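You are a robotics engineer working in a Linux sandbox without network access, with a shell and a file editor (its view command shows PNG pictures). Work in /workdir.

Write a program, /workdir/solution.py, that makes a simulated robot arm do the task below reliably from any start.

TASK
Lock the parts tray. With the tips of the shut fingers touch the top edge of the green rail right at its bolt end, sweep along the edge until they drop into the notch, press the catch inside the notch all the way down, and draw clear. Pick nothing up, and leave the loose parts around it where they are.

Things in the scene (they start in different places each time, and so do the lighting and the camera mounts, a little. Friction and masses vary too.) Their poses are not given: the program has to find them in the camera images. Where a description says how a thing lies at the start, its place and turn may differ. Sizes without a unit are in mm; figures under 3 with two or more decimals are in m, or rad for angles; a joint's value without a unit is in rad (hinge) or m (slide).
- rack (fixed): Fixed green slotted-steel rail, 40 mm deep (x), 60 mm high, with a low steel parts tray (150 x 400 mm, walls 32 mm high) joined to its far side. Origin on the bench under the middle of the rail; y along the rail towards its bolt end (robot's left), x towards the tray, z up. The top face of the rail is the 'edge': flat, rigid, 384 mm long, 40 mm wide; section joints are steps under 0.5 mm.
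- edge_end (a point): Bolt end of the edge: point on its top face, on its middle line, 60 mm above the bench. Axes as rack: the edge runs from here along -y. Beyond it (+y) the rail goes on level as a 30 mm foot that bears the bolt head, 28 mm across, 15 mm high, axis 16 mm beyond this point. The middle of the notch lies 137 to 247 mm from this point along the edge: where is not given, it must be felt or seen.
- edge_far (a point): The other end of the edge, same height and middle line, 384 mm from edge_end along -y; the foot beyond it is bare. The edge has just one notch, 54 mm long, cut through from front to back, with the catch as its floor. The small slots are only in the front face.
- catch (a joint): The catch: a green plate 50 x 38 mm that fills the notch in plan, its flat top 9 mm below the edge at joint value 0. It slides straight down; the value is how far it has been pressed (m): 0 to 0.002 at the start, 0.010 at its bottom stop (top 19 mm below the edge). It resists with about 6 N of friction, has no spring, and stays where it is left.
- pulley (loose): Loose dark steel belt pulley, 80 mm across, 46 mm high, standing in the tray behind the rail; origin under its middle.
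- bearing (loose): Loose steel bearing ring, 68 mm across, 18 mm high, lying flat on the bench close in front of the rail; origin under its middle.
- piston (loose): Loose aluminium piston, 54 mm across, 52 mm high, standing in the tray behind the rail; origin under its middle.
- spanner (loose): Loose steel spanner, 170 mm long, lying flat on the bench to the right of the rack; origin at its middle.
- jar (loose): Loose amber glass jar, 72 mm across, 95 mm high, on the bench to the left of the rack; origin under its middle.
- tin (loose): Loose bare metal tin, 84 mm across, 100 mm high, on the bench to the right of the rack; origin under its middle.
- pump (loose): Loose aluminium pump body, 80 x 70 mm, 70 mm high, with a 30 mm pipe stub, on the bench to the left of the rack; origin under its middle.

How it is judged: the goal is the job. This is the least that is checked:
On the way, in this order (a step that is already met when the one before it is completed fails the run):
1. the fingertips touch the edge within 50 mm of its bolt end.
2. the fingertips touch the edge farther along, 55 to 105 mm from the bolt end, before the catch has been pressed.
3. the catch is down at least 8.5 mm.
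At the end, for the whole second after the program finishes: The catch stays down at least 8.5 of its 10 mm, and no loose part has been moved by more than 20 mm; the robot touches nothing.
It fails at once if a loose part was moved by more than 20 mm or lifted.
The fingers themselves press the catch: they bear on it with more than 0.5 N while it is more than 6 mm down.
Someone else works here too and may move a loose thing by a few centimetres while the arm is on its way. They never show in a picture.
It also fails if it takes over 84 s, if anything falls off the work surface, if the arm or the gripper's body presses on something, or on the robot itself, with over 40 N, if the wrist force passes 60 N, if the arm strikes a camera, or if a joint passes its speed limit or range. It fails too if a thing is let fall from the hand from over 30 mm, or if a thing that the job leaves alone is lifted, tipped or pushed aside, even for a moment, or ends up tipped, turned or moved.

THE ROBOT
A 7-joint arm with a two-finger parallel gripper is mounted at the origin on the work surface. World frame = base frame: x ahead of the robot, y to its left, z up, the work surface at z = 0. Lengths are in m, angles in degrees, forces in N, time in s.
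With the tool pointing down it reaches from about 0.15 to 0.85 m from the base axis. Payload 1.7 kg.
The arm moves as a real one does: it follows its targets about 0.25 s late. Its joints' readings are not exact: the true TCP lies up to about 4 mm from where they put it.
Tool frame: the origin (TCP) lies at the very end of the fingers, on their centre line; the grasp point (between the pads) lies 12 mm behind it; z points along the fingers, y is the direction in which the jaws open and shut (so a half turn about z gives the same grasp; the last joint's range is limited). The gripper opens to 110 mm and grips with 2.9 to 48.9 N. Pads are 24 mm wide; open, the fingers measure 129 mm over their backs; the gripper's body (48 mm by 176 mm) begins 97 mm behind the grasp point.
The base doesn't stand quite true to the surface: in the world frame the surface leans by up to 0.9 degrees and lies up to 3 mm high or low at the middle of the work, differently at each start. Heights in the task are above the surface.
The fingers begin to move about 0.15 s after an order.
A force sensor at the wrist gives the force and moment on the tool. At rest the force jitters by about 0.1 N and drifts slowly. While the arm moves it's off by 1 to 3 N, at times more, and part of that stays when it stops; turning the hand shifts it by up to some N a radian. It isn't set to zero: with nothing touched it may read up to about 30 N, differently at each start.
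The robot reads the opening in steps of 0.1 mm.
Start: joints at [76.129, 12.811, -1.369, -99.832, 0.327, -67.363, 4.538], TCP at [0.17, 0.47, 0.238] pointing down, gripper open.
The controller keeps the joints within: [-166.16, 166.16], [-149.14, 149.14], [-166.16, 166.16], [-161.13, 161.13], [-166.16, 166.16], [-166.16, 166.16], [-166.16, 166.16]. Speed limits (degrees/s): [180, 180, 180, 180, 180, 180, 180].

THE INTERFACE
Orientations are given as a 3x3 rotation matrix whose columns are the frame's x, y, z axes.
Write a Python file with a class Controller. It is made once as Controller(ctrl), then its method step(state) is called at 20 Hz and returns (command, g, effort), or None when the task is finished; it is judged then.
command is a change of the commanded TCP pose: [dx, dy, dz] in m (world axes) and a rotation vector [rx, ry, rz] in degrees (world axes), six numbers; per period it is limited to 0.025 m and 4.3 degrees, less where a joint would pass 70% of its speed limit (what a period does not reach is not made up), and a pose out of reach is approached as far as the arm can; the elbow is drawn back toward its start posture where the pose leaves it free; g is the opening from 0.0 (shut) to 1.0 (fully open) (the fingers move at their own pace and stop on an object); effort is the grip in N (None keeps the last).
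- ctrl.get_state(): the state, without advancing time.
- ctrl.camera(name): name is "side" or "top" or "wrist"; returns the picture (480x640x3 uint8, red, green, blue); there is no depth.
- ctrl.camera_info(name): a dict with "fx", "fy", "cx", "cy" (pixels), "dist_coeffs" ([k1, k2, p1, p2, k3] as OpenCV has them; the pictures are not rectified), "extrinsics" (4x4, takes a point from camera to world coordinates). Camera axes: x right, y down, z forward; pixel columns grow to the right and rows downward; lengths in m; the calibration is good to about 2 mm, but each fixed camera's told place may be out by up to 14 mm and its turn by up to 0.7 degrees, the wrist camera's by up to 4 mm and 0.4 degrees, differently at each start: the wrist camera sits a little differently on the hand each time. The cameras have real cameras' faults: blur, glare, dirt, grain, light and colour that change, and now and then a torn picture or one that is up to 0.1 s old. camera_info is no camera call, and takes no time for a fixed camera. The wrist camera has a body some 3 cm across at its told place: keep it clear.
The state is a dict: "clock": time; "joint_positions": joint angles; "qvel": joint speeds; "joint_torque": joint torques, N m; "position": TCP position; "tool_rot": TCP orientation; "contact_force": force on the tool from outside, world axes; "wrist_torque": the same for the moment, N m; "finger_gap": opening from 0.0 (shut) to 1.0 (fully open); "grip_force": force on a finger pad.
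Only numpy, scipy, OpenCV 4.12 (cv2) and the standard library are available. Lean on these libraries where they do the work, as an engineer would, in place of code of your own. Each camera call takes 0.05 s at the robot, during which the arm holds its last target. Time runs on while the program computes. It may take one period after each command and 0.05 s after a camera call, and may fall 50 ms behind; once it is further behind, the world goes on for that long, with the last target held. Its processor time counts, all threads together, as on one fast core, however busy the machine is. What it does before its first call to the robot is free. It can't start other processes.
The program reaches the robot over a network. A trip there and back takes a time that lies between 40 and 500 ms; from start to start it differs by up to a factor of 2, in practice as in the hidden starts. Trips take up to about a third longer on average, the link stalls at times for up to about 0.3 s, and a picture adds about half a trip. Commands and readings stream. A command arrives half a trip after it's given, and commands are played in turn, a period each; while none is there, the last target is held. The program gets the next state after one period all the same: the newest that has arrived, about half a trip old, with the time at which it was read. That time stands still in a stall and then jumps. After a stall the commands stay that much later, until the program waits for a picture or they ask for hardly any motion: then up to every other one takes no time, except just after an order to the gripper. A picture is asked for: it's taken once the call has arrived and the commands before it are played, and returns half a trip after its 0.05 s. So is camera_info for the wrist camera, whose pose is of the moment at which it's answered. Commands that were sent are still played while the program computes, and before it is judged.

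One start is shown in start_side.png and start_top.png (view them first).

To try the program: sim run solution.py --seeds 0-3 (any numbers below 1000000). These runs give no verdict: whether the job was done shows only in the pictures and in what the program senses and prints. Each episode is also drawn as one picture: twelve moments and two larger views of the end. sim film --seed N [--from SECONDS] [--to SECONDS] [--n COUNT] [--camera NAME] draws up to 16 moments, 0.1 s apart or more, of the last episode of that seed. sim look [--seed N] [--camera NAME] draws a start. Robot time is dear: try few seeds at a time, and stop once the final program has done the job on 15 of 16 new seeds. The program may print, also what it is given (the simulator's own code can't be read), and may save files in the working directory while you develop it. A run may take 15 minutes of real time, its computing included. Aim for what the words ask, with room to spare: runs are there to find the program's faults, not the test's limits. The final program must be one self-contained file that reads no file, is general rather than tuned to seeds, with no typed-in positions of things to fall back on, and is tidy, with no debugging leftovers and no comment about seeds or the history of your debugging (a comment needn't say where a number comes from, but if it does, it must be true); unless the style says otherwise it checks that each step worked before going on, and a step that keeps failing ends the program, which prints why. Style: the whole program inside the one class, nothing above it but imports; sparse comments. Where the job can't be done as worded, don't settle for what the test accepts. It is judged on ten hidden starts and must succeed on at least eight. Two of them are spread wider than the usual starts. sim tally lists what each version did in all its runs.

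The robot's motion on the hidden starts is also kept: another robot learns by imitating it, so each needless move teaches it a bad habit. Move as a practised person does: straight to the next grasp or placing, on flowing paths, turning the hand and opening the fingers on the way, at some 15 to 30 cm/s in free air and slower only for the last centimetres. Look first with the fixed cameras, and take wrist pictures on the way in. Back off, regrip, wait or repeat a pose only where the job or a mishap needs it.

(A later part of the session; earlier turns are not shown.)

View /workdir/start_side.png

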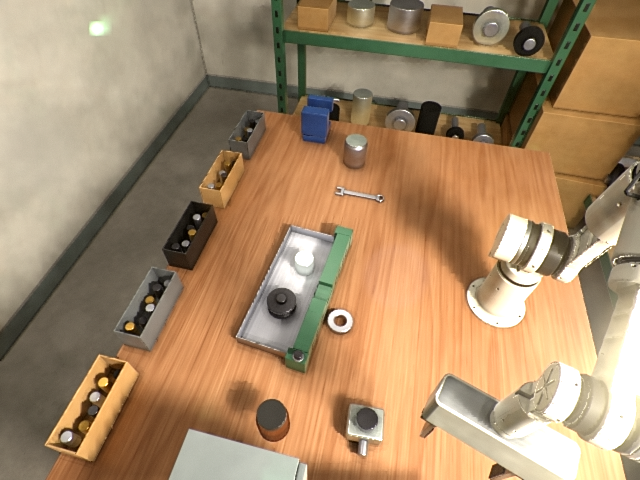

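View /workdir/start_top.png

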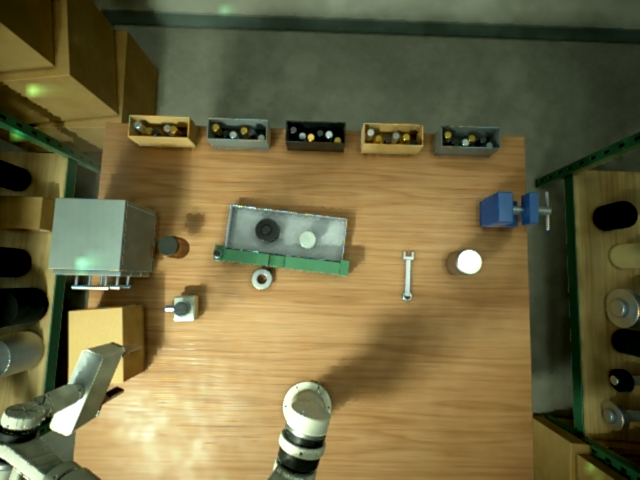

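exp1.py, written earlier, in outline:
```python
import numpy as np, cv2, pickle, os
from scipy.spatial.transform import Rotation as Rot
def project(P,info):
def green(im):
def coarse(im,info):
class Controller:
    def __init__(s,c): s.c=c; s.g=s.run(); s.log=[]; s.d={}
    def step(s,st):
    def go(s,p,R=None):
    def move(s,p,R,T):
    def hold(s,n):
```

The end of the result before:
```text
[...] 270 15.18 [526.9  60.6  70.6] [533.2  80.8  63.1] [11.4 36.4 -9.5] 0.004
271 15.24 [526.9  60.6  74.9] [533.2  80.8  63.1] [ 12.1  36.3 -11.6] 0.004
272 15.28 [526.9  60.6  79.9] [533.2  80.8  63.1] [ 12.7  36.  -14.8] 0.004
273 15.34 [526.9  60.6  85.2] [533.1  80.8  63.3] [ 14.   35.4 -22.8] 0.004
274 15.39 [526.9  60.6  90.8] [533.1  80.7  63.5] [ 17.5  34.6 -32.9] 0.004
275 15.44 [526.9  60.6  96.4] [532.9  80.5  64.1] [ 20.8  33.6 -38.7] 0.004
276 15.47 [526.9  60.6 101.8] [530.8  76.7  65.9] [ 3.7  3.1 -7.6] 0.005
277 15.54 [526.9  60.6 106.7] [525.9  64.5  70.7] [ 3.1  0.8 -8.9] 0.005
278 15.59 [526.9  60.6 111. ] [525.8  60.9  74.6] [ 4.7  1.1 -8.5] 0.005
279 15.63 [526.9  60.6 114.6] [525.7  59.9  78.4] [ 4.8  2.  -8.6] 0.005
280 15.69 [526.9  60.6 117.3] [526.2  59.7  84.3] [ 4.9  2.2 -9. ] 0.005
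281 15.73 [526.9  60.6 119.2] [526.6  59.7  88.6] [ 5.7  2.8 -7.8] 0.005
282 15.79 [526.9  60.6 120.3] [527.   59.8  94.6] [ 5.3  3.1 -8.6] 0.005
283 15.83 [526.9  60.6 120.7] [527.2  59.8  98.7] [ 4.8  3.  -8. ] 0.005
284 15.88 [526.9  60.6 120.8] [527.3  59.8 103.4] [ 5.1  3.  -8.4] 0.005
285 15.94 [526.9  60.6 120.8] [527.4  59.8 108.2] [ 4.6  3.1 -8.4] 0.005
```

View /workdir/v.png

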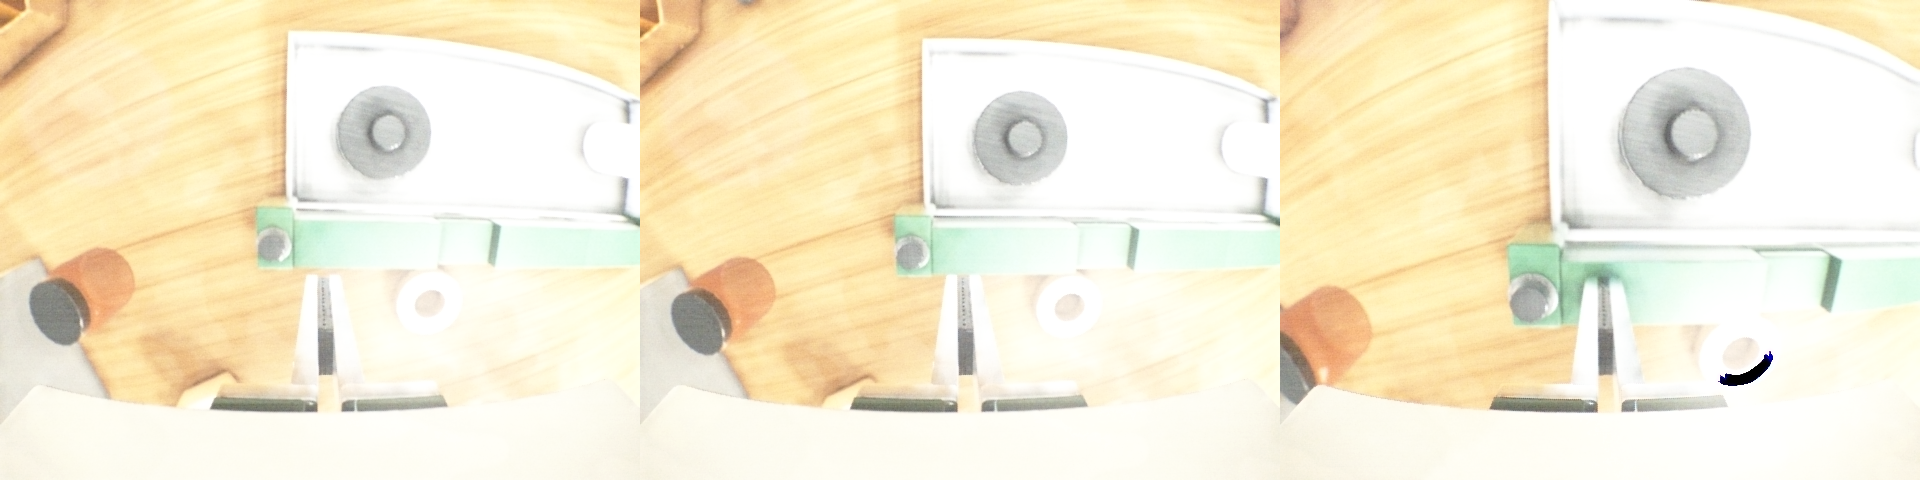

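```bash
cd /workdir; cat > r.py <<'E'
import pickle,cv2,numpy as np
from exp1 import *
d=pickle.load(open('data/e1.pkl','rb'))
out=[]
for k in ('wb','wc'):
    im,st,info=d[k]
    a=-.297; ax=np.array([np.cos(a),np.sin(a),0]); ay=np.array([-np.sin(a),np.cos(a),0])
    o=np.array([.5275,.0625,.0665])+ay*.192
    X,Y=np.meshgrid(np.arange(.06,-.06,-.00025),np.arange(.07,-.33,-.00025),indexing='ij')
    u,v=project(o+X[...,None]*ax+Y[...,None]*ay,info)
    r=cv2.remap(im,u,v,cv2.INTER_CUBIC)
    f=r.astype('f4'); g=(f[...,1]-f[...,0])/(f[...,1]+f[...,0]+20)
    g2=green(r)
    out+=[r,np.dstack([np.clip(128+g*1000,0,255).astype('u1')]*3)]
o=np.vstack(out); o[::40,::40]=0;o[1::40,::40]=0;o[::40,1::40]=0
cv2.imwrite('v.png',o[...,::-1])
E
python3 r.py
```

View /workdir/v.png

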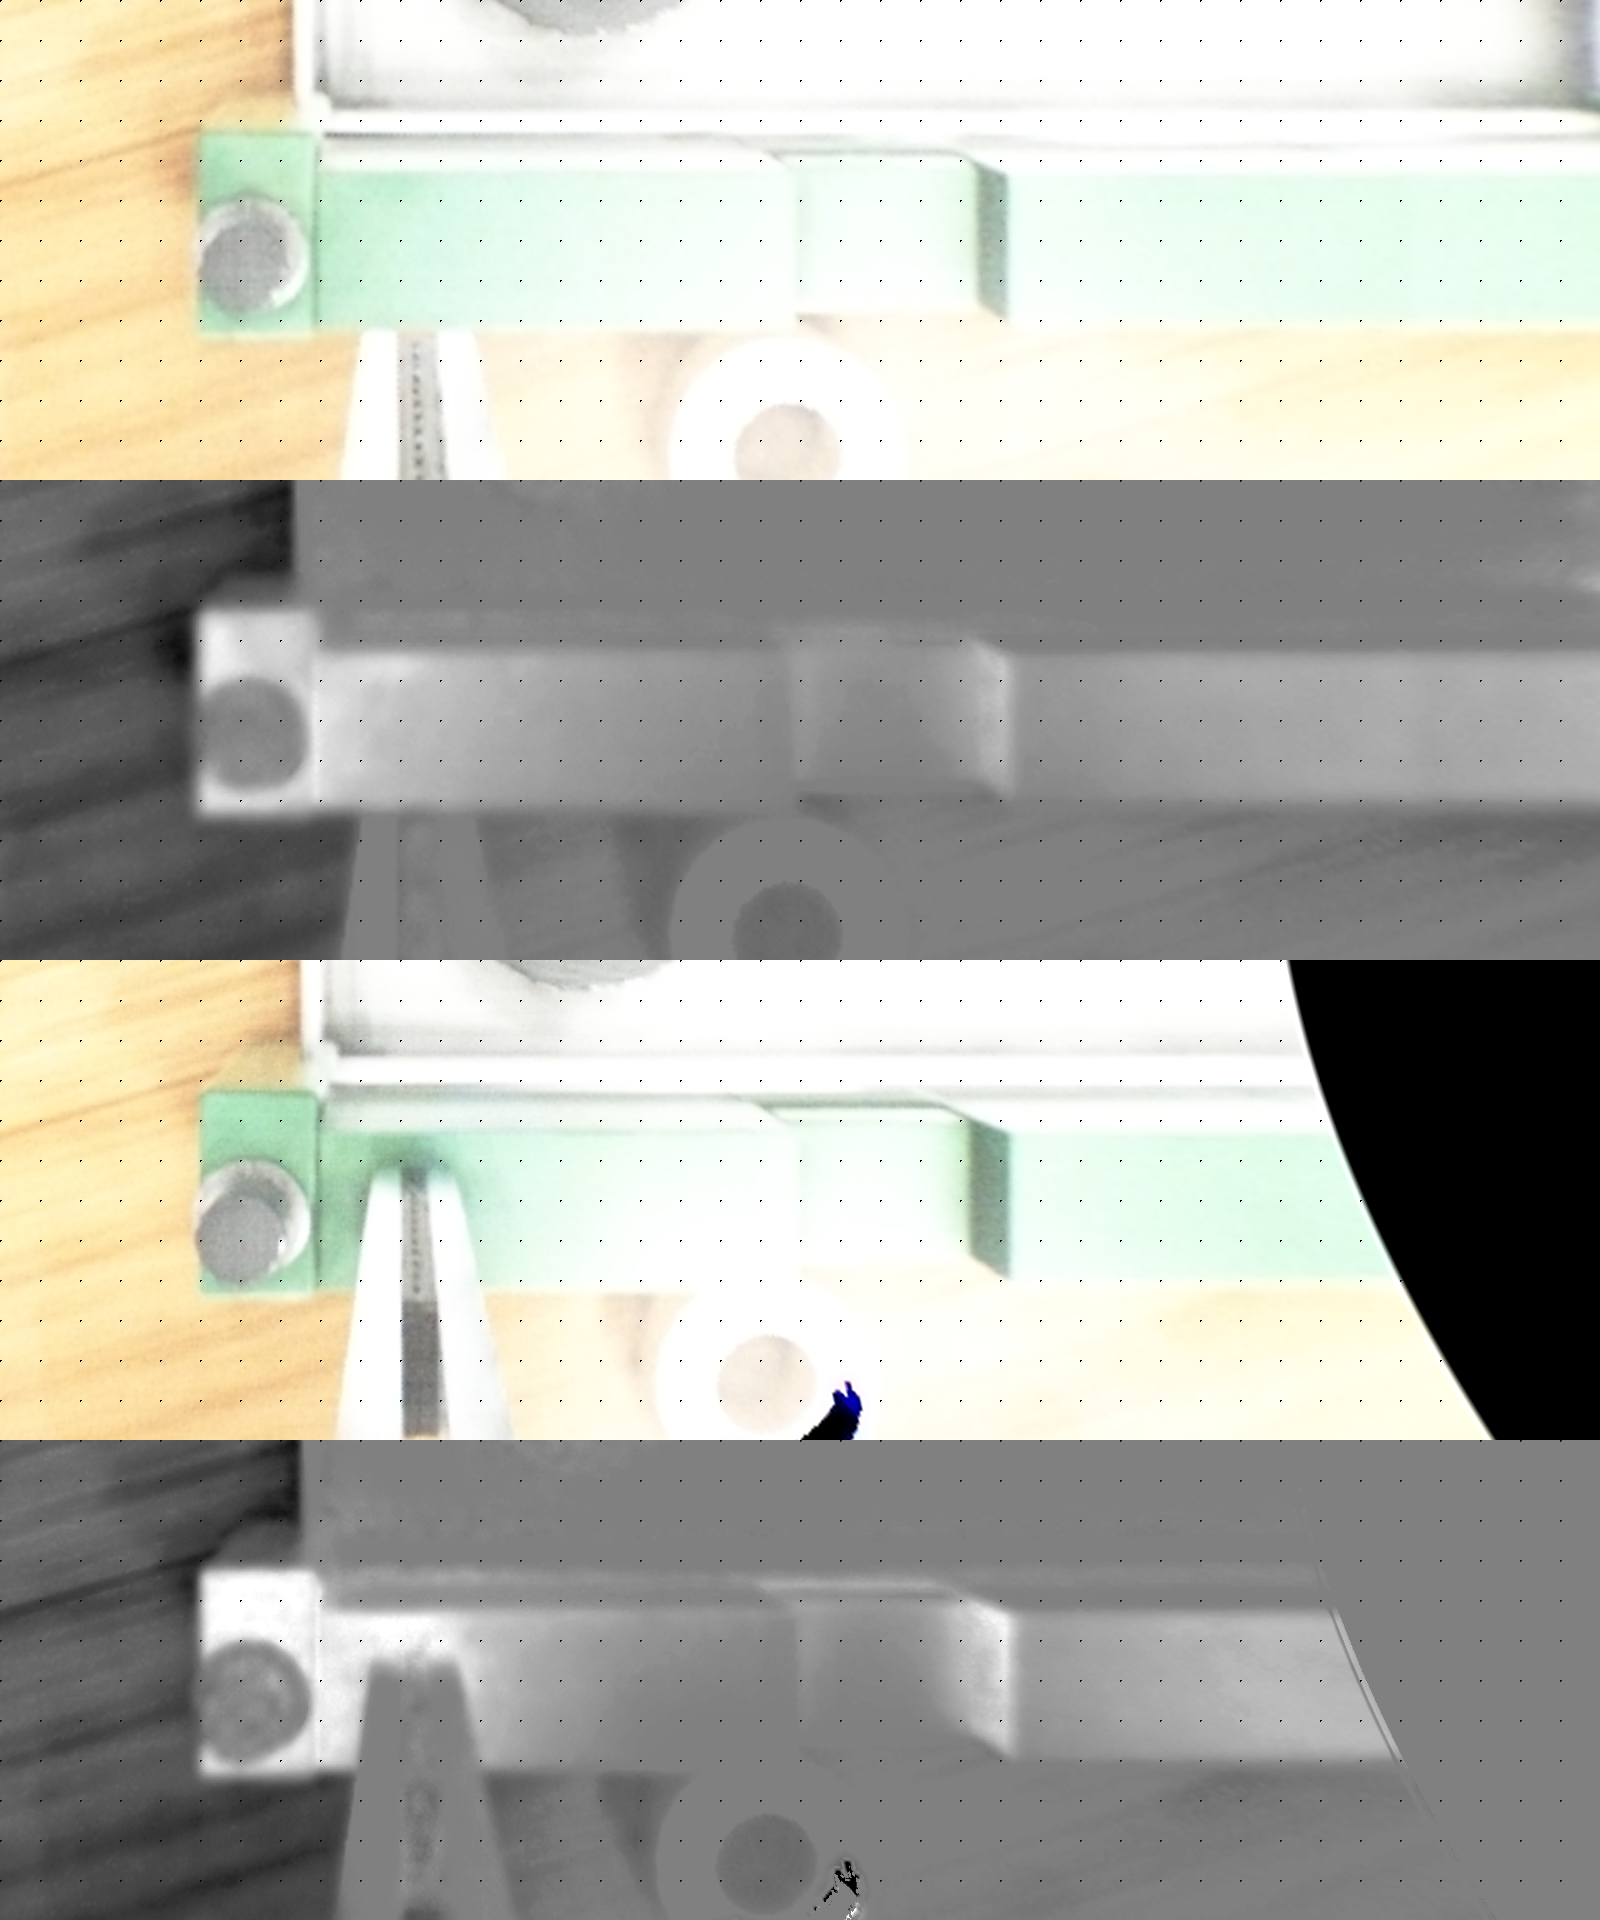

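```bash
cd /workdir; cat > solution.py <<'E'
from collections import deque

import cv2
import numpy as np
from scipy.interpolate import CubicHermiteSpline
from scipy.spatial.transform import Rotation


class Controller:
    """Finds the rail by sight, then finds its notch and the catch's stop by feel."""

    DT = 0.05
    EDGE_Z = 0.060
    EDGE_LENGTH = 0.384
    EDGE_WIDTH = 0.040
    FOOT = 0.030
    FIRST_DROP = 0.112   # the fingers cannot drop in nearer to the bolt end than this
    LAST_DROP = 0.255
    STOP_DEPTH = 0.019

    TOUCH_AT = 0.022
    LOOK_Z = 0.150
    CLEAR_Z = 0.140
    HEIGHT_DOUBT = 0.013
    AIR_SPEED = 0.29
    LOOK_SPEED = 0.07
    CREEP_SPEED = 0.011
    SWEEP_SPEED = 0.055
    PRESS_SPEED = 0.025
    SWEEP_FORCE = 8.0
    STOP_FORCE = 12.0
    MAX_FORCE = 38.0
    GRIP = 30.0
    TRIES = 3

    class Failed(Exception):
        pass

    def __init__(self, ctrl):
        self.ctrl = ctrl
        self.state = None
        self.fresh = True
        self.plan = self.run()

    def step(self, state):
        self.fresh = self.state is None or state["clock"] > self.state["clock"]
        self.state = state
        return next(self.plan, None)

    def run(self):
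        self.target = np.array(self.state["position"], float)
        self.target_rot = Rotation.from_matrix(self.state["tool_rot"])
        self.wrist = self.ctrl.camera_info("wrist")
        self.hand_eye = np.linalg.inv(self.tool_pose(self.state)) @ self.wrist["extrinsics"]
        try:
            self.find_rail()
        except self.Failed as why:
            print(f"Giving up: {why}")
            return
        for attempt in range(1, self.TRIES + 1):
            try:
                yield from self.approach()
                self.refine_rail()
                yield from self.touch()
                yield from self.sweep()
                yield from self.press()
            except self.Failed as why:
                print(f"Try {attempt} failed: {why}")
                yield from self.withdraw()
            else:
                yield from self.withdraw()
                print("Tray locked")
                return
        print("Giving up: the tray is not locked")

    # Sight. The rail's pose is self.end (its bolt end) and self.yaw.

    @staticmethod
    def tool_pose(state):
        pose = np.eye(4)
        pose[:3, :3], pose[:3, 3] = state["tool_rot"], state["position"]
        return pose

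    @staticmethod
    def axes(yaw):
        return Rotation.from_euler("z", yaw).as_matrix()

    def plan_view(self, image, info, centre, yaw, half_size, cell):
        """Resamples an image on the edge's plane: rows run along x, columns along y."""
        rows, cols = (round(h / cell) for h in half_size)
        camera = np.asarray(info["extrinsics"])
        frame = self.axes(yaw)
        corner = centre - frame @ [rows * cell, cols * cell, 0]
        rays = camera[:3, :3].T @ np.c_[frame[:, 1] * cell, frame[:, 0] * cell, corner - camera[:3, 3]]
        lens = np.array([[info["fx"], 0, info["cx"]], [0, info["fy"], info["cy"]], [0, 0, 1]])
        maps = cv2.initUndistortRectifyMap(lens, np.asarray(info["dist_coeffs"], float), np.linalg.inv(rays),
                                           np.eye(3), (2 * cols + 1, 2 * rows + 1), cv2.CV_32FC1)
        return cv2.remap(image, *maps, cv2.INTER_LINEAR, borderMode=cv2.BORDER_REPLICATE).astype(np.float32)

    @staticmethod
    def match(view, template, turns):
        """Returns the score, offset (cells) and turn of the template's best place in the view."""
        size = view.shape[::-1]
        middle = (np.array(size) - 1) / 2
        best = (-np.inf, None, None)
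        for turn in turns:
            warp = cv2.getRotationMatrix2D(tuple(middle), -np.degrees(turn), 1)
            scores = cv2.matchTemplate(cv2.warpAffine(view, warp, size), template, cv2.TM_CCORR)
            _, score, _, place = cv2.minMaxLoc(scores)
            if score > best[0]:
                col, row = warp[:, :2].T @ (place + (np.array(template.shape[::-1]) - 1) / 2 - middle)
                best = (score, np.array([row, col, 0]), turn)
        return best

    def rail_in_fixed_view(self, image, info):
        cell = 0.005
        centre = np.array([0.5, 0, self.EDGE_Z])
        red, green, blue = cv2.split(self.plan_view(image, info, centre, 0, (0.45, 0.62), cell))
        greenness = np.clip((green - np.maximum(red, blue)) / (red + green + blue + 30) / 0.08, 0, 1)
        rail = np.pad(np.ones((round(self.EDGE_WIDTH / cell),
                               round((self.EDGE_LENGTH + 2 * self.FOOT) / cell)), np.float32), 5)
        template = rail / rail.sum() - (1 - rail) / (1 - rail).sum()
        score, offset, yaw = self.match(greenness, template, np.radians(np.arange(-51, 52, 3)))
        return score, centre + offset * cell + self.axes(yaw)[:, 1] * self.EDGE_LENGTH / 2, yaw

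    def find_rail(self):
        for _ in range(self.TRIES):
            seen = [self.rail_in_fixed_view(self.ctrl.camera(name), self.ctrl.camera_info(name))
                    for name in ("top", "side")]
            best = max(seen, key=lambda s: s[0])
            agreed = [s for s in seen if s[0] > 0.25 and np.linalg.norm(s[1] - best[1]) < 0.06]
            if agreed:
                self.end = np.mean([s[1] for s in agreed], axis=0)
                self.yaw = np.mean([s[2] for s in agreed])
                return
        raise self.Failed("the fixed cameras do not show the rail")

    def rail_in_wrist_view(self, image, info):
        """Matches outlines rather than areas, since glare can bleach much of the rail."""
        cell, shift = 0.0015, 0.12
        frame = self.axes(self.yaw)
        centre = self.end - frame[:, 1] * shift
        red, green, _ = cv2.split(self.plan_view(image, info, centre, self.yaw, (0.10, 0.22), cell))
        tint = cv2.GaussianBlur((green - red) / (green + red + 20), (0, 0), 0.8)
        slope = np.array(np.gradient(tint))
        slope /= np.hypot(*slope) + 0.015
        outline = -np.gradient(slope[0], axis=0) - np.gradient(slope[1], axis=1)

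        x, y = np.mgrid[-24:25, -108:109] * cell
        y -= shift
        bolt = self.end + frame[:, 1] * 0.016
        eye = frame.T @ (info["extrinsics"][:3, 3] - bolt)
        parallax = -eye[:2] * 0.007 / eye[2]
        # The back of the outline is soft: the rear face may or may not look green.
        inside = np.min([(x + self.EDGE_WIDTH / 2) / cell, (0.025 - x) / 0.012, (self.FOOT - y) / cell,
                         (np.hypot(x - parallax[0], y - 0.016 - parallax[1]) - 0.014) / cell,
                         (y + 0.24) / 0.08], axis=0)
        template = np.clip(inside + 0.5, 0, 1).astype(np.float32)
        template /= np.hypot(*np.gradient(template)).sum()
        score, offset, turn = self.match(outline, template, np.radians(np.arange(-5, 5.1, 0.5)))
        yaw = self.yaw + turn
        return score, centre + frame @ offset * cell + self.axes(yaw)[:, 1] * shift, yaw

    def refine_rail(self):
        for _ in range(self.TRIES):
            image = self.ctrl.camera("wrist")
            info = {**self.wrist, "extrinsics": self.tool_pose(self.ctrl.get_state()) @ self.hand_eye}
            score, end, yaw = self.rail_in_wrist_view(image, info)
            if score > 0.15:
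                self.end, self.yaw = end, yaw
                return
        raise self.Failed("the wrist camera does not show the rail's bolt end")

    # Motion

    def command(self, position, rot=None):
        rot = self.target_rot if rot is None else rot
        change = np.r_[position - self.target, (rot * self.target_rot.inv()).as_rotvec(degrees=True)]
        self.target, self.target_rot = np.array(position), rot
        return change, 0.0, self.GRIP

    def on_rail(self, along, z):
        return np.r_[(self.end - self.axes(self.yaw)[:, 1] * along)[:2], z]

    def along(self, position):
        return (self.end - position) @ self.axes(self.yaw)[:, 1]

    def rail_rot(self):
        return Rotation.from_matrix(self.axes(self.yaw) @ np.diag([1, -1, -1]))

    def glide(self, goal, rot, duration, start_vz=0.0, end_vz=0.0, lead=0.0):
        """Smooth move whose level part and turn finish `lead` seconds before its vertical part."""
        start, start_rot = self.target, self.target_rot
        turn = (rot * start_rot.inv()).as_rotvec()
        times = self.DT * np.arange(1, np.ceil(duration / self.DT) + 1)
        heights = CubicHermiteSpline([0, times[-1]], [start[2], goal[2]], [start_vz, end_vz])(times)
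        phase = np.minimum(times / (times[-1] - lead), 1)
        for share, z in zip(phase ** 2 * (3 - 2 * phase), heights):
            yield self.command(np.r_[(start + share * (goal - start))[:2], z],
                               Rotation.from_rotvec(share * turn) * start_rot)

    def approach(self):
        goal = self.on_rail(self.TOUCH_AT, self.LOOK_Z)
        duration = max(0.6, 1.5 * np.linalg.norm(goal - self.target) / self.AIR_SPEED)
        end_vz = -np.clip(2 * (self.target[2] - goal[2]) / duration, 0, self.LOOK_SPEED)
        yield from self.glide(goal, self.rail_rot(), duration + 0.25, end_vz=end_vz, lead=0.25)

    def withdraw(self):
        if self.target[2] < self.CLEAR_Z:
            yield from self.glide(np.r_[self.target[:2], self.CLEAR_Z], self.target_rot, 0.8)
        for _ in self.ticks(3, "the fingers did not come clear", guarded=False):
            if self.state["position"][2] > self.CLEAR_Z - 0.03:
                return
            yield self.command(self.target)

    # Feel

    def ticks(self, seconds, complaint, guarded=True):
        for _ in range(round(seconds / self.DT)):
            if guarded and np.linalg.norm(self.force()) > self.MAX_FORCE:
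                raise self.Failed("the fingers met too much force")
            yield
        raise self.Failed(complaint)

    def force(self):
        return self.state["contact_force"] - self.bias

    def touch(self):
        free = deque([self.state["contact_force"]], maxlen=10)
        self.bias = free[0]
        hover = self.on_rail(self.TOUCH_AT, self.EDGE_Z + self.HEIGHT_DOUBT)
        for command in self.glide(hover, self.rail_rot(), 0.75, -self.LOOK_SPEED, -self.CREEP_SPEED, lead=0.1):
            yield command
        if self.state["finger_gap"] > 0.03:
            raise self.Failed("the fingers are not shut")

        held = 0
        for _ in self.ticks(8, "no steady contact with the edge"):
            z, goal = self.state["position"][2], self.target[2]
            if z > self.EDGE_Z + self.HEIGHT_DOUBT + 0.004:
                free.append(self.state["contact_force"])
                self.bias = np.median(free, axis=0)
            if self.force()[2] > 3.5:
                held += self.fresh
                goal = z - 0.0018
            elif self.fresh:
                held = 0
                goal = max(goal - self.CREEP_SPEED * self.DT, min(goal, z - 0.0055))
            if held >= 3:
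                return
            if z < self.EDGE_Z - self.HEIGHT_DOUBT - 0.002:
                raise self.Failed("the fingers missed the edge")
            yield self.command(self.on_rail(self.TOUCH_AT, goal))

    def sweep(self):
        """Slides along the edge under light load until the fingers have sunk into the notch."""
        along, speed = self.along(self.target), 0.0
        self.edge_z = self.state["position"][2]
        lip = self.along(self.state["position"])
        squeeze = self.edge_z - self.target[2]
        for _ in self.ticks(25, "the sweep got stuck"):
            position, load = self.state["position"], self.force()[2]
            reached, sunk = self.along(position), self.edge_z - position[2]
            possible = reached > self.FIRST_DROP - 0.01
            if possible and sunk > 0.0025:
                self.notch = np.clip(along, lip + 0.016, lip + 0.025)
                return
            if reached > self.LAST_DROP or sunk > 0.005:
                raise self.Failed("the fingers did not find the notch")

            if possible and (load < self.SWEEP_FORCE / 2 or sunk > 0.001) and load < 1.5 * self.SWEEP_FORCE:
                z = max(self.target[2] - self.PRESS_SPEED * self.DT, self.edge_z - 0.005)
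            else:
                if self.fresh:
                    self.edge_z -= np.clip(sunk, -0.0003, 0.0003)
                    squeeze += 1.2e-4 * np.clip(self.SWEEP_FORCE - load, -4, 4) * self.DT
                    squeeze = np.clip(squeeze, 0.0005, 0.004)
                    lip = reached
                z = self.edge_z - squeeze
            # The target never leads the last point felt by more than the notch has room for.
            room = max(lip, self.FIRST_DROP) + 0.027 - along
            speed = np.clip(min(speed + 0.2 * self.DT, room / 0.12), 0, self.SWEEP_SPEED)
            along += speed * self.DT
            yield self.command(self.on_rail(along, z))

    def press(self):
        stop_z = self.edge_z - self.STOP_DEPTH
        recent = deque(maxlen=4)
        for _ in self.ticks(8, "the catch did not reach its stop"):
            z, load, goal = self.state["position"][2], self.force()[2], self.target[2]
            if self.fresh:
                recent.append((z, load))
            heights, loads = np.transpose(recent) if recent else ([z], [load])
            if len(recent) == recent.maxlen and min(loads) > self.STOP_FORCE and np.ptp(heights) < 0.0002:
                if z < stop_z + 0.001:
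                    return
                if min(loads) > 2 * self.STOP_FORCE:
                    raise self.Failed(f"the catch stopped {1000 * (z - stop_z):.1f} mm short")
            if goal > stop_z - 0.0032:
                goal = max(goal - self.PRESS_SPEED * self.DT, stop_z - 0.0033, min(goal, z - 0.010))
            elif self.fresh and load < 2 * self.STOP_FORCE:
                goal = max(goal - 0.001 * self.DT, stop_z - 0.007)
            along = self.along(self.target)
            yield self.command(self.on_rail(along + np.clip(self.notch - along, -0.0015, 0.0015), goal))
E
cat > devtail.py <<'E'

import pickle as _pk, os as _os
_Base = Controller
class Controller(_Base):
    def __init__(s, c):
        super().__init__(c); s.log=[]; s.d={'views':[]}; s.ph=''
    def rail_in_fixed_view(s, im, info):
        r=super().rail_in_fixed_view(im,info); s.d['views'].append(('fixed',im,info,None,r)); print('fixed %.2f'%r[0],(r[1]*1e3).round(),'%.1f'%np.degrees(r[2])); return r
    def rail_in_wrist_view(s, im, info):
        r=super().rail_in_wrist_view(im,info); s.d['views'].append(('wrist',im,info,(s.end,s.yaw),r)); print('wrist %.2f'%r[0],(r[1]*1e3).round(),'%.1f'%np.degrees(r[2])); return r
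    def touch(s):
        s.ph='touch'; yield from super().touch()
    def sweep(s):
        s.ph='sweep'; yield from super().sweep()
    def press(s):
        s.ph='press'; yield from super().press()
        print('edge %.1f depth %.1f load %.1f notch %.0f'%(s.edge_z*1e3,(s.edge_z-s.state['position'][2])*1e3,s.force()[2],s.notch*1e3))
    def withdraw(s):
        s.ph='up'; yield from super().withdraw()
    def step(s, st):
        r=super().step(st)
        s.log.append((s.ph,st['clock'],s.along(s.target),s.target[2],s.along(st['position']),st['position'][2],st['contact_force']-getattr(s,'bias',0),st['position'],s.target.copy()))
        if r is None:
            s.d['log']=s.log; n='/workdir/data/r_%d.pkl'%round(1e5*s.d['views'][0][2]['extrinsics'][0,3]); print(n)
            _pk.dump(s.d,open(n,'wb'))
        return r
E
cat > t.py <<'E'
import pickle,time,numpy as np,cv2
from solution import Controller
cv2.setNumThreads(1)
d=pickle.load(open('data/e1.pkl','rb')); c=Controller(None)
for n in ('top','side'):
    t=time.time(); print(c.rail_in_fixed_view(*d[n]),time.time()-t)
rng=np.random.default_rng(0)
for k in range(6):
    c.end=np.array([.584,.246,.06])+np.r_[rng.uniform(-.03,.03,2),0]; c.yaw=-.297+rng.uniform(-.06,.06)
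    t=time.time(); print(c.rail_in_wrist_view(d['wb'][0],d['wb'][2]),time.time()-t)
E
python3 t.py
```

```text
(0.5575037598609924, array([0.59606086, 0.23901373, 0.06      ]), np.float64(-0.3141592653589793)) 0.07691526412963867
(0.7464410662651062, array([0.56539578, 0.25371961, 0.06      ]), np.float64(-0.2617993877991494)) 0.03715372085571289
(0.24865423142910004, array([0.57707282, 0.23852255, 0.06      ]), np.float64(-0.29099665330785507)) 0.1687605381011963
(0.2407873421907425, array([0.57743215, 0.23783552, 0.06      ]), np.float64(-0.2911025620265316)) 0.1531820297241211
(0.24787406623363495, array([0.57631168, 0.23894141, 0.06      ]), np.float64(-0.29176500102414926)) 0.15006065368652344
(0.24715520441532135, array([0.57657112, 0.23917828, 0.06      ]), np.float64(-0.28685820989980904)) 0.15086603164672852
(0.24997590482234955, array([0.57632524, 0.23913666, 0.06      ]), np.float64(-0.28689463894835)) 0.1478276252746582
(0.24600954353809357, array([0.57774086, 0.2387611 , 0.06      ]), np.float64(-0.292024653570109)) 0.15370893478393555
```

```bash
cd /workdir; sed -i 's/cell, shift = 0.0015, 0.12/cell, shift = 0.002, 0.12/; s/np.mgrid\[-24:25, -108:109\]/np.mgrid[-18:19, -81:82]/; s/np.arange(-5, 5.1, 0.5)/np.arange(-4.2, 4.3, 0.6)/; s/(0, 0), 0.8)/(0, 0), 0.7)/' solution.py; python3 t.py
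cat > show.py <<'E'
import pickle,sys,numpy as np
np.set_printoptions(precision=1,suppress=True,linewidth=200)
d=pickle.load(open(sys.argv[1],'rb')); k=int(sys.argv[2]) if len(sys.argv)>2 else 1
for i,l in enumerate(d['log']):
    if l[0] and i%k==0: print(i,l[0],'%.2f  cmd %.1f %.1f  meas %.1f %.1f'%(l[1],*(1e3*np.array(l[2:6]))),l[6])
E
cat solution.py devtail.py > dev.py; sim run dev.py --seeds 0-1
```

```text
(0.5575037598609924, array([0.59606086, 0.23901373, 0.06      ]), np.float64(-0.3141592653589793)) 0.04114818572998047
(0.7464410662651062, array([0.56539578, 0.25371961, 0.06      ]), np.float64(-0.2617993877991494)) 0.02519059181213379
(0.2716914415359497, array([0.57671634, 0.23903973, 0.06      ]), np.float64(-0.27877934854389474)) 0.06866979598999023
(0.2653014361858368, array([0.5771334 , 0.23744664, 0.06      ]), np.float64(-0.2893572327745373)) 0.06623268127441406
(0.27403488755226135, array([0.57774829, 0.23850995, 0.06      ]), np.float64(-0.29176500102414926)) 0.059806108474731445
(0.2716776430606842, array([0.57632919, 0.23762698, 0.06      ]), np.float64(-0.2833675513958203)) 0.06141352653503418
(0.27357256412506104, array([0.57680271, 0.23912597, 0.06      ]), np.float64(-0.2903852974523386)) 0.06514477729797363
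(0.2738572657108307, array([0.57678319, 0.23904899, 0.06      ]), np.float64(-0.292024653570109)) 0.06455707550048828
seed 0: ran (11.82 s, 0.15 s of it while the program computed)
  peaks (forces smoothed over 0.04 s; joint_speed as a share of its limit): {'wrist_N': 27.82, 'joint_speed': 0.14}
  printed:
    fixed 0.56 [596. 239.  60.] -18.0
    fixed 0.75 [565. 254.  60.] -15.0
    wrist 0.30 [578. 237.  60.] -16.5
    edge 65.3 depth 19.1 load 20.4 notch 149
    Tray locked
    /workdir/data/r_43161.pkl
seed 1: ran (12.41 s, 0.05 s of it while the program computed)
  peaks (forces smoothed over 0.04 s; joint_speed as a share of its limit): {'wrist_N': 25.43, 'joint_speed': 0.13}
  printed:
    fixed 0.74 [481. 333.  60.] 15.0
    fixed 0.83 [488. 325.  60.] 15.0
    wrist 0.50 [494. 317.  60.] 15.0
    edge 61.1 depth 18.9 load 22.4 notch 205
    Tray locked
    /workdir/data/r_41815.pkl
seed 0 drawn, picture: /workdir/pics/film_4_0.png
seed 1 drawn, picture: /workdir/pics/film_4_1.png
2 run
```

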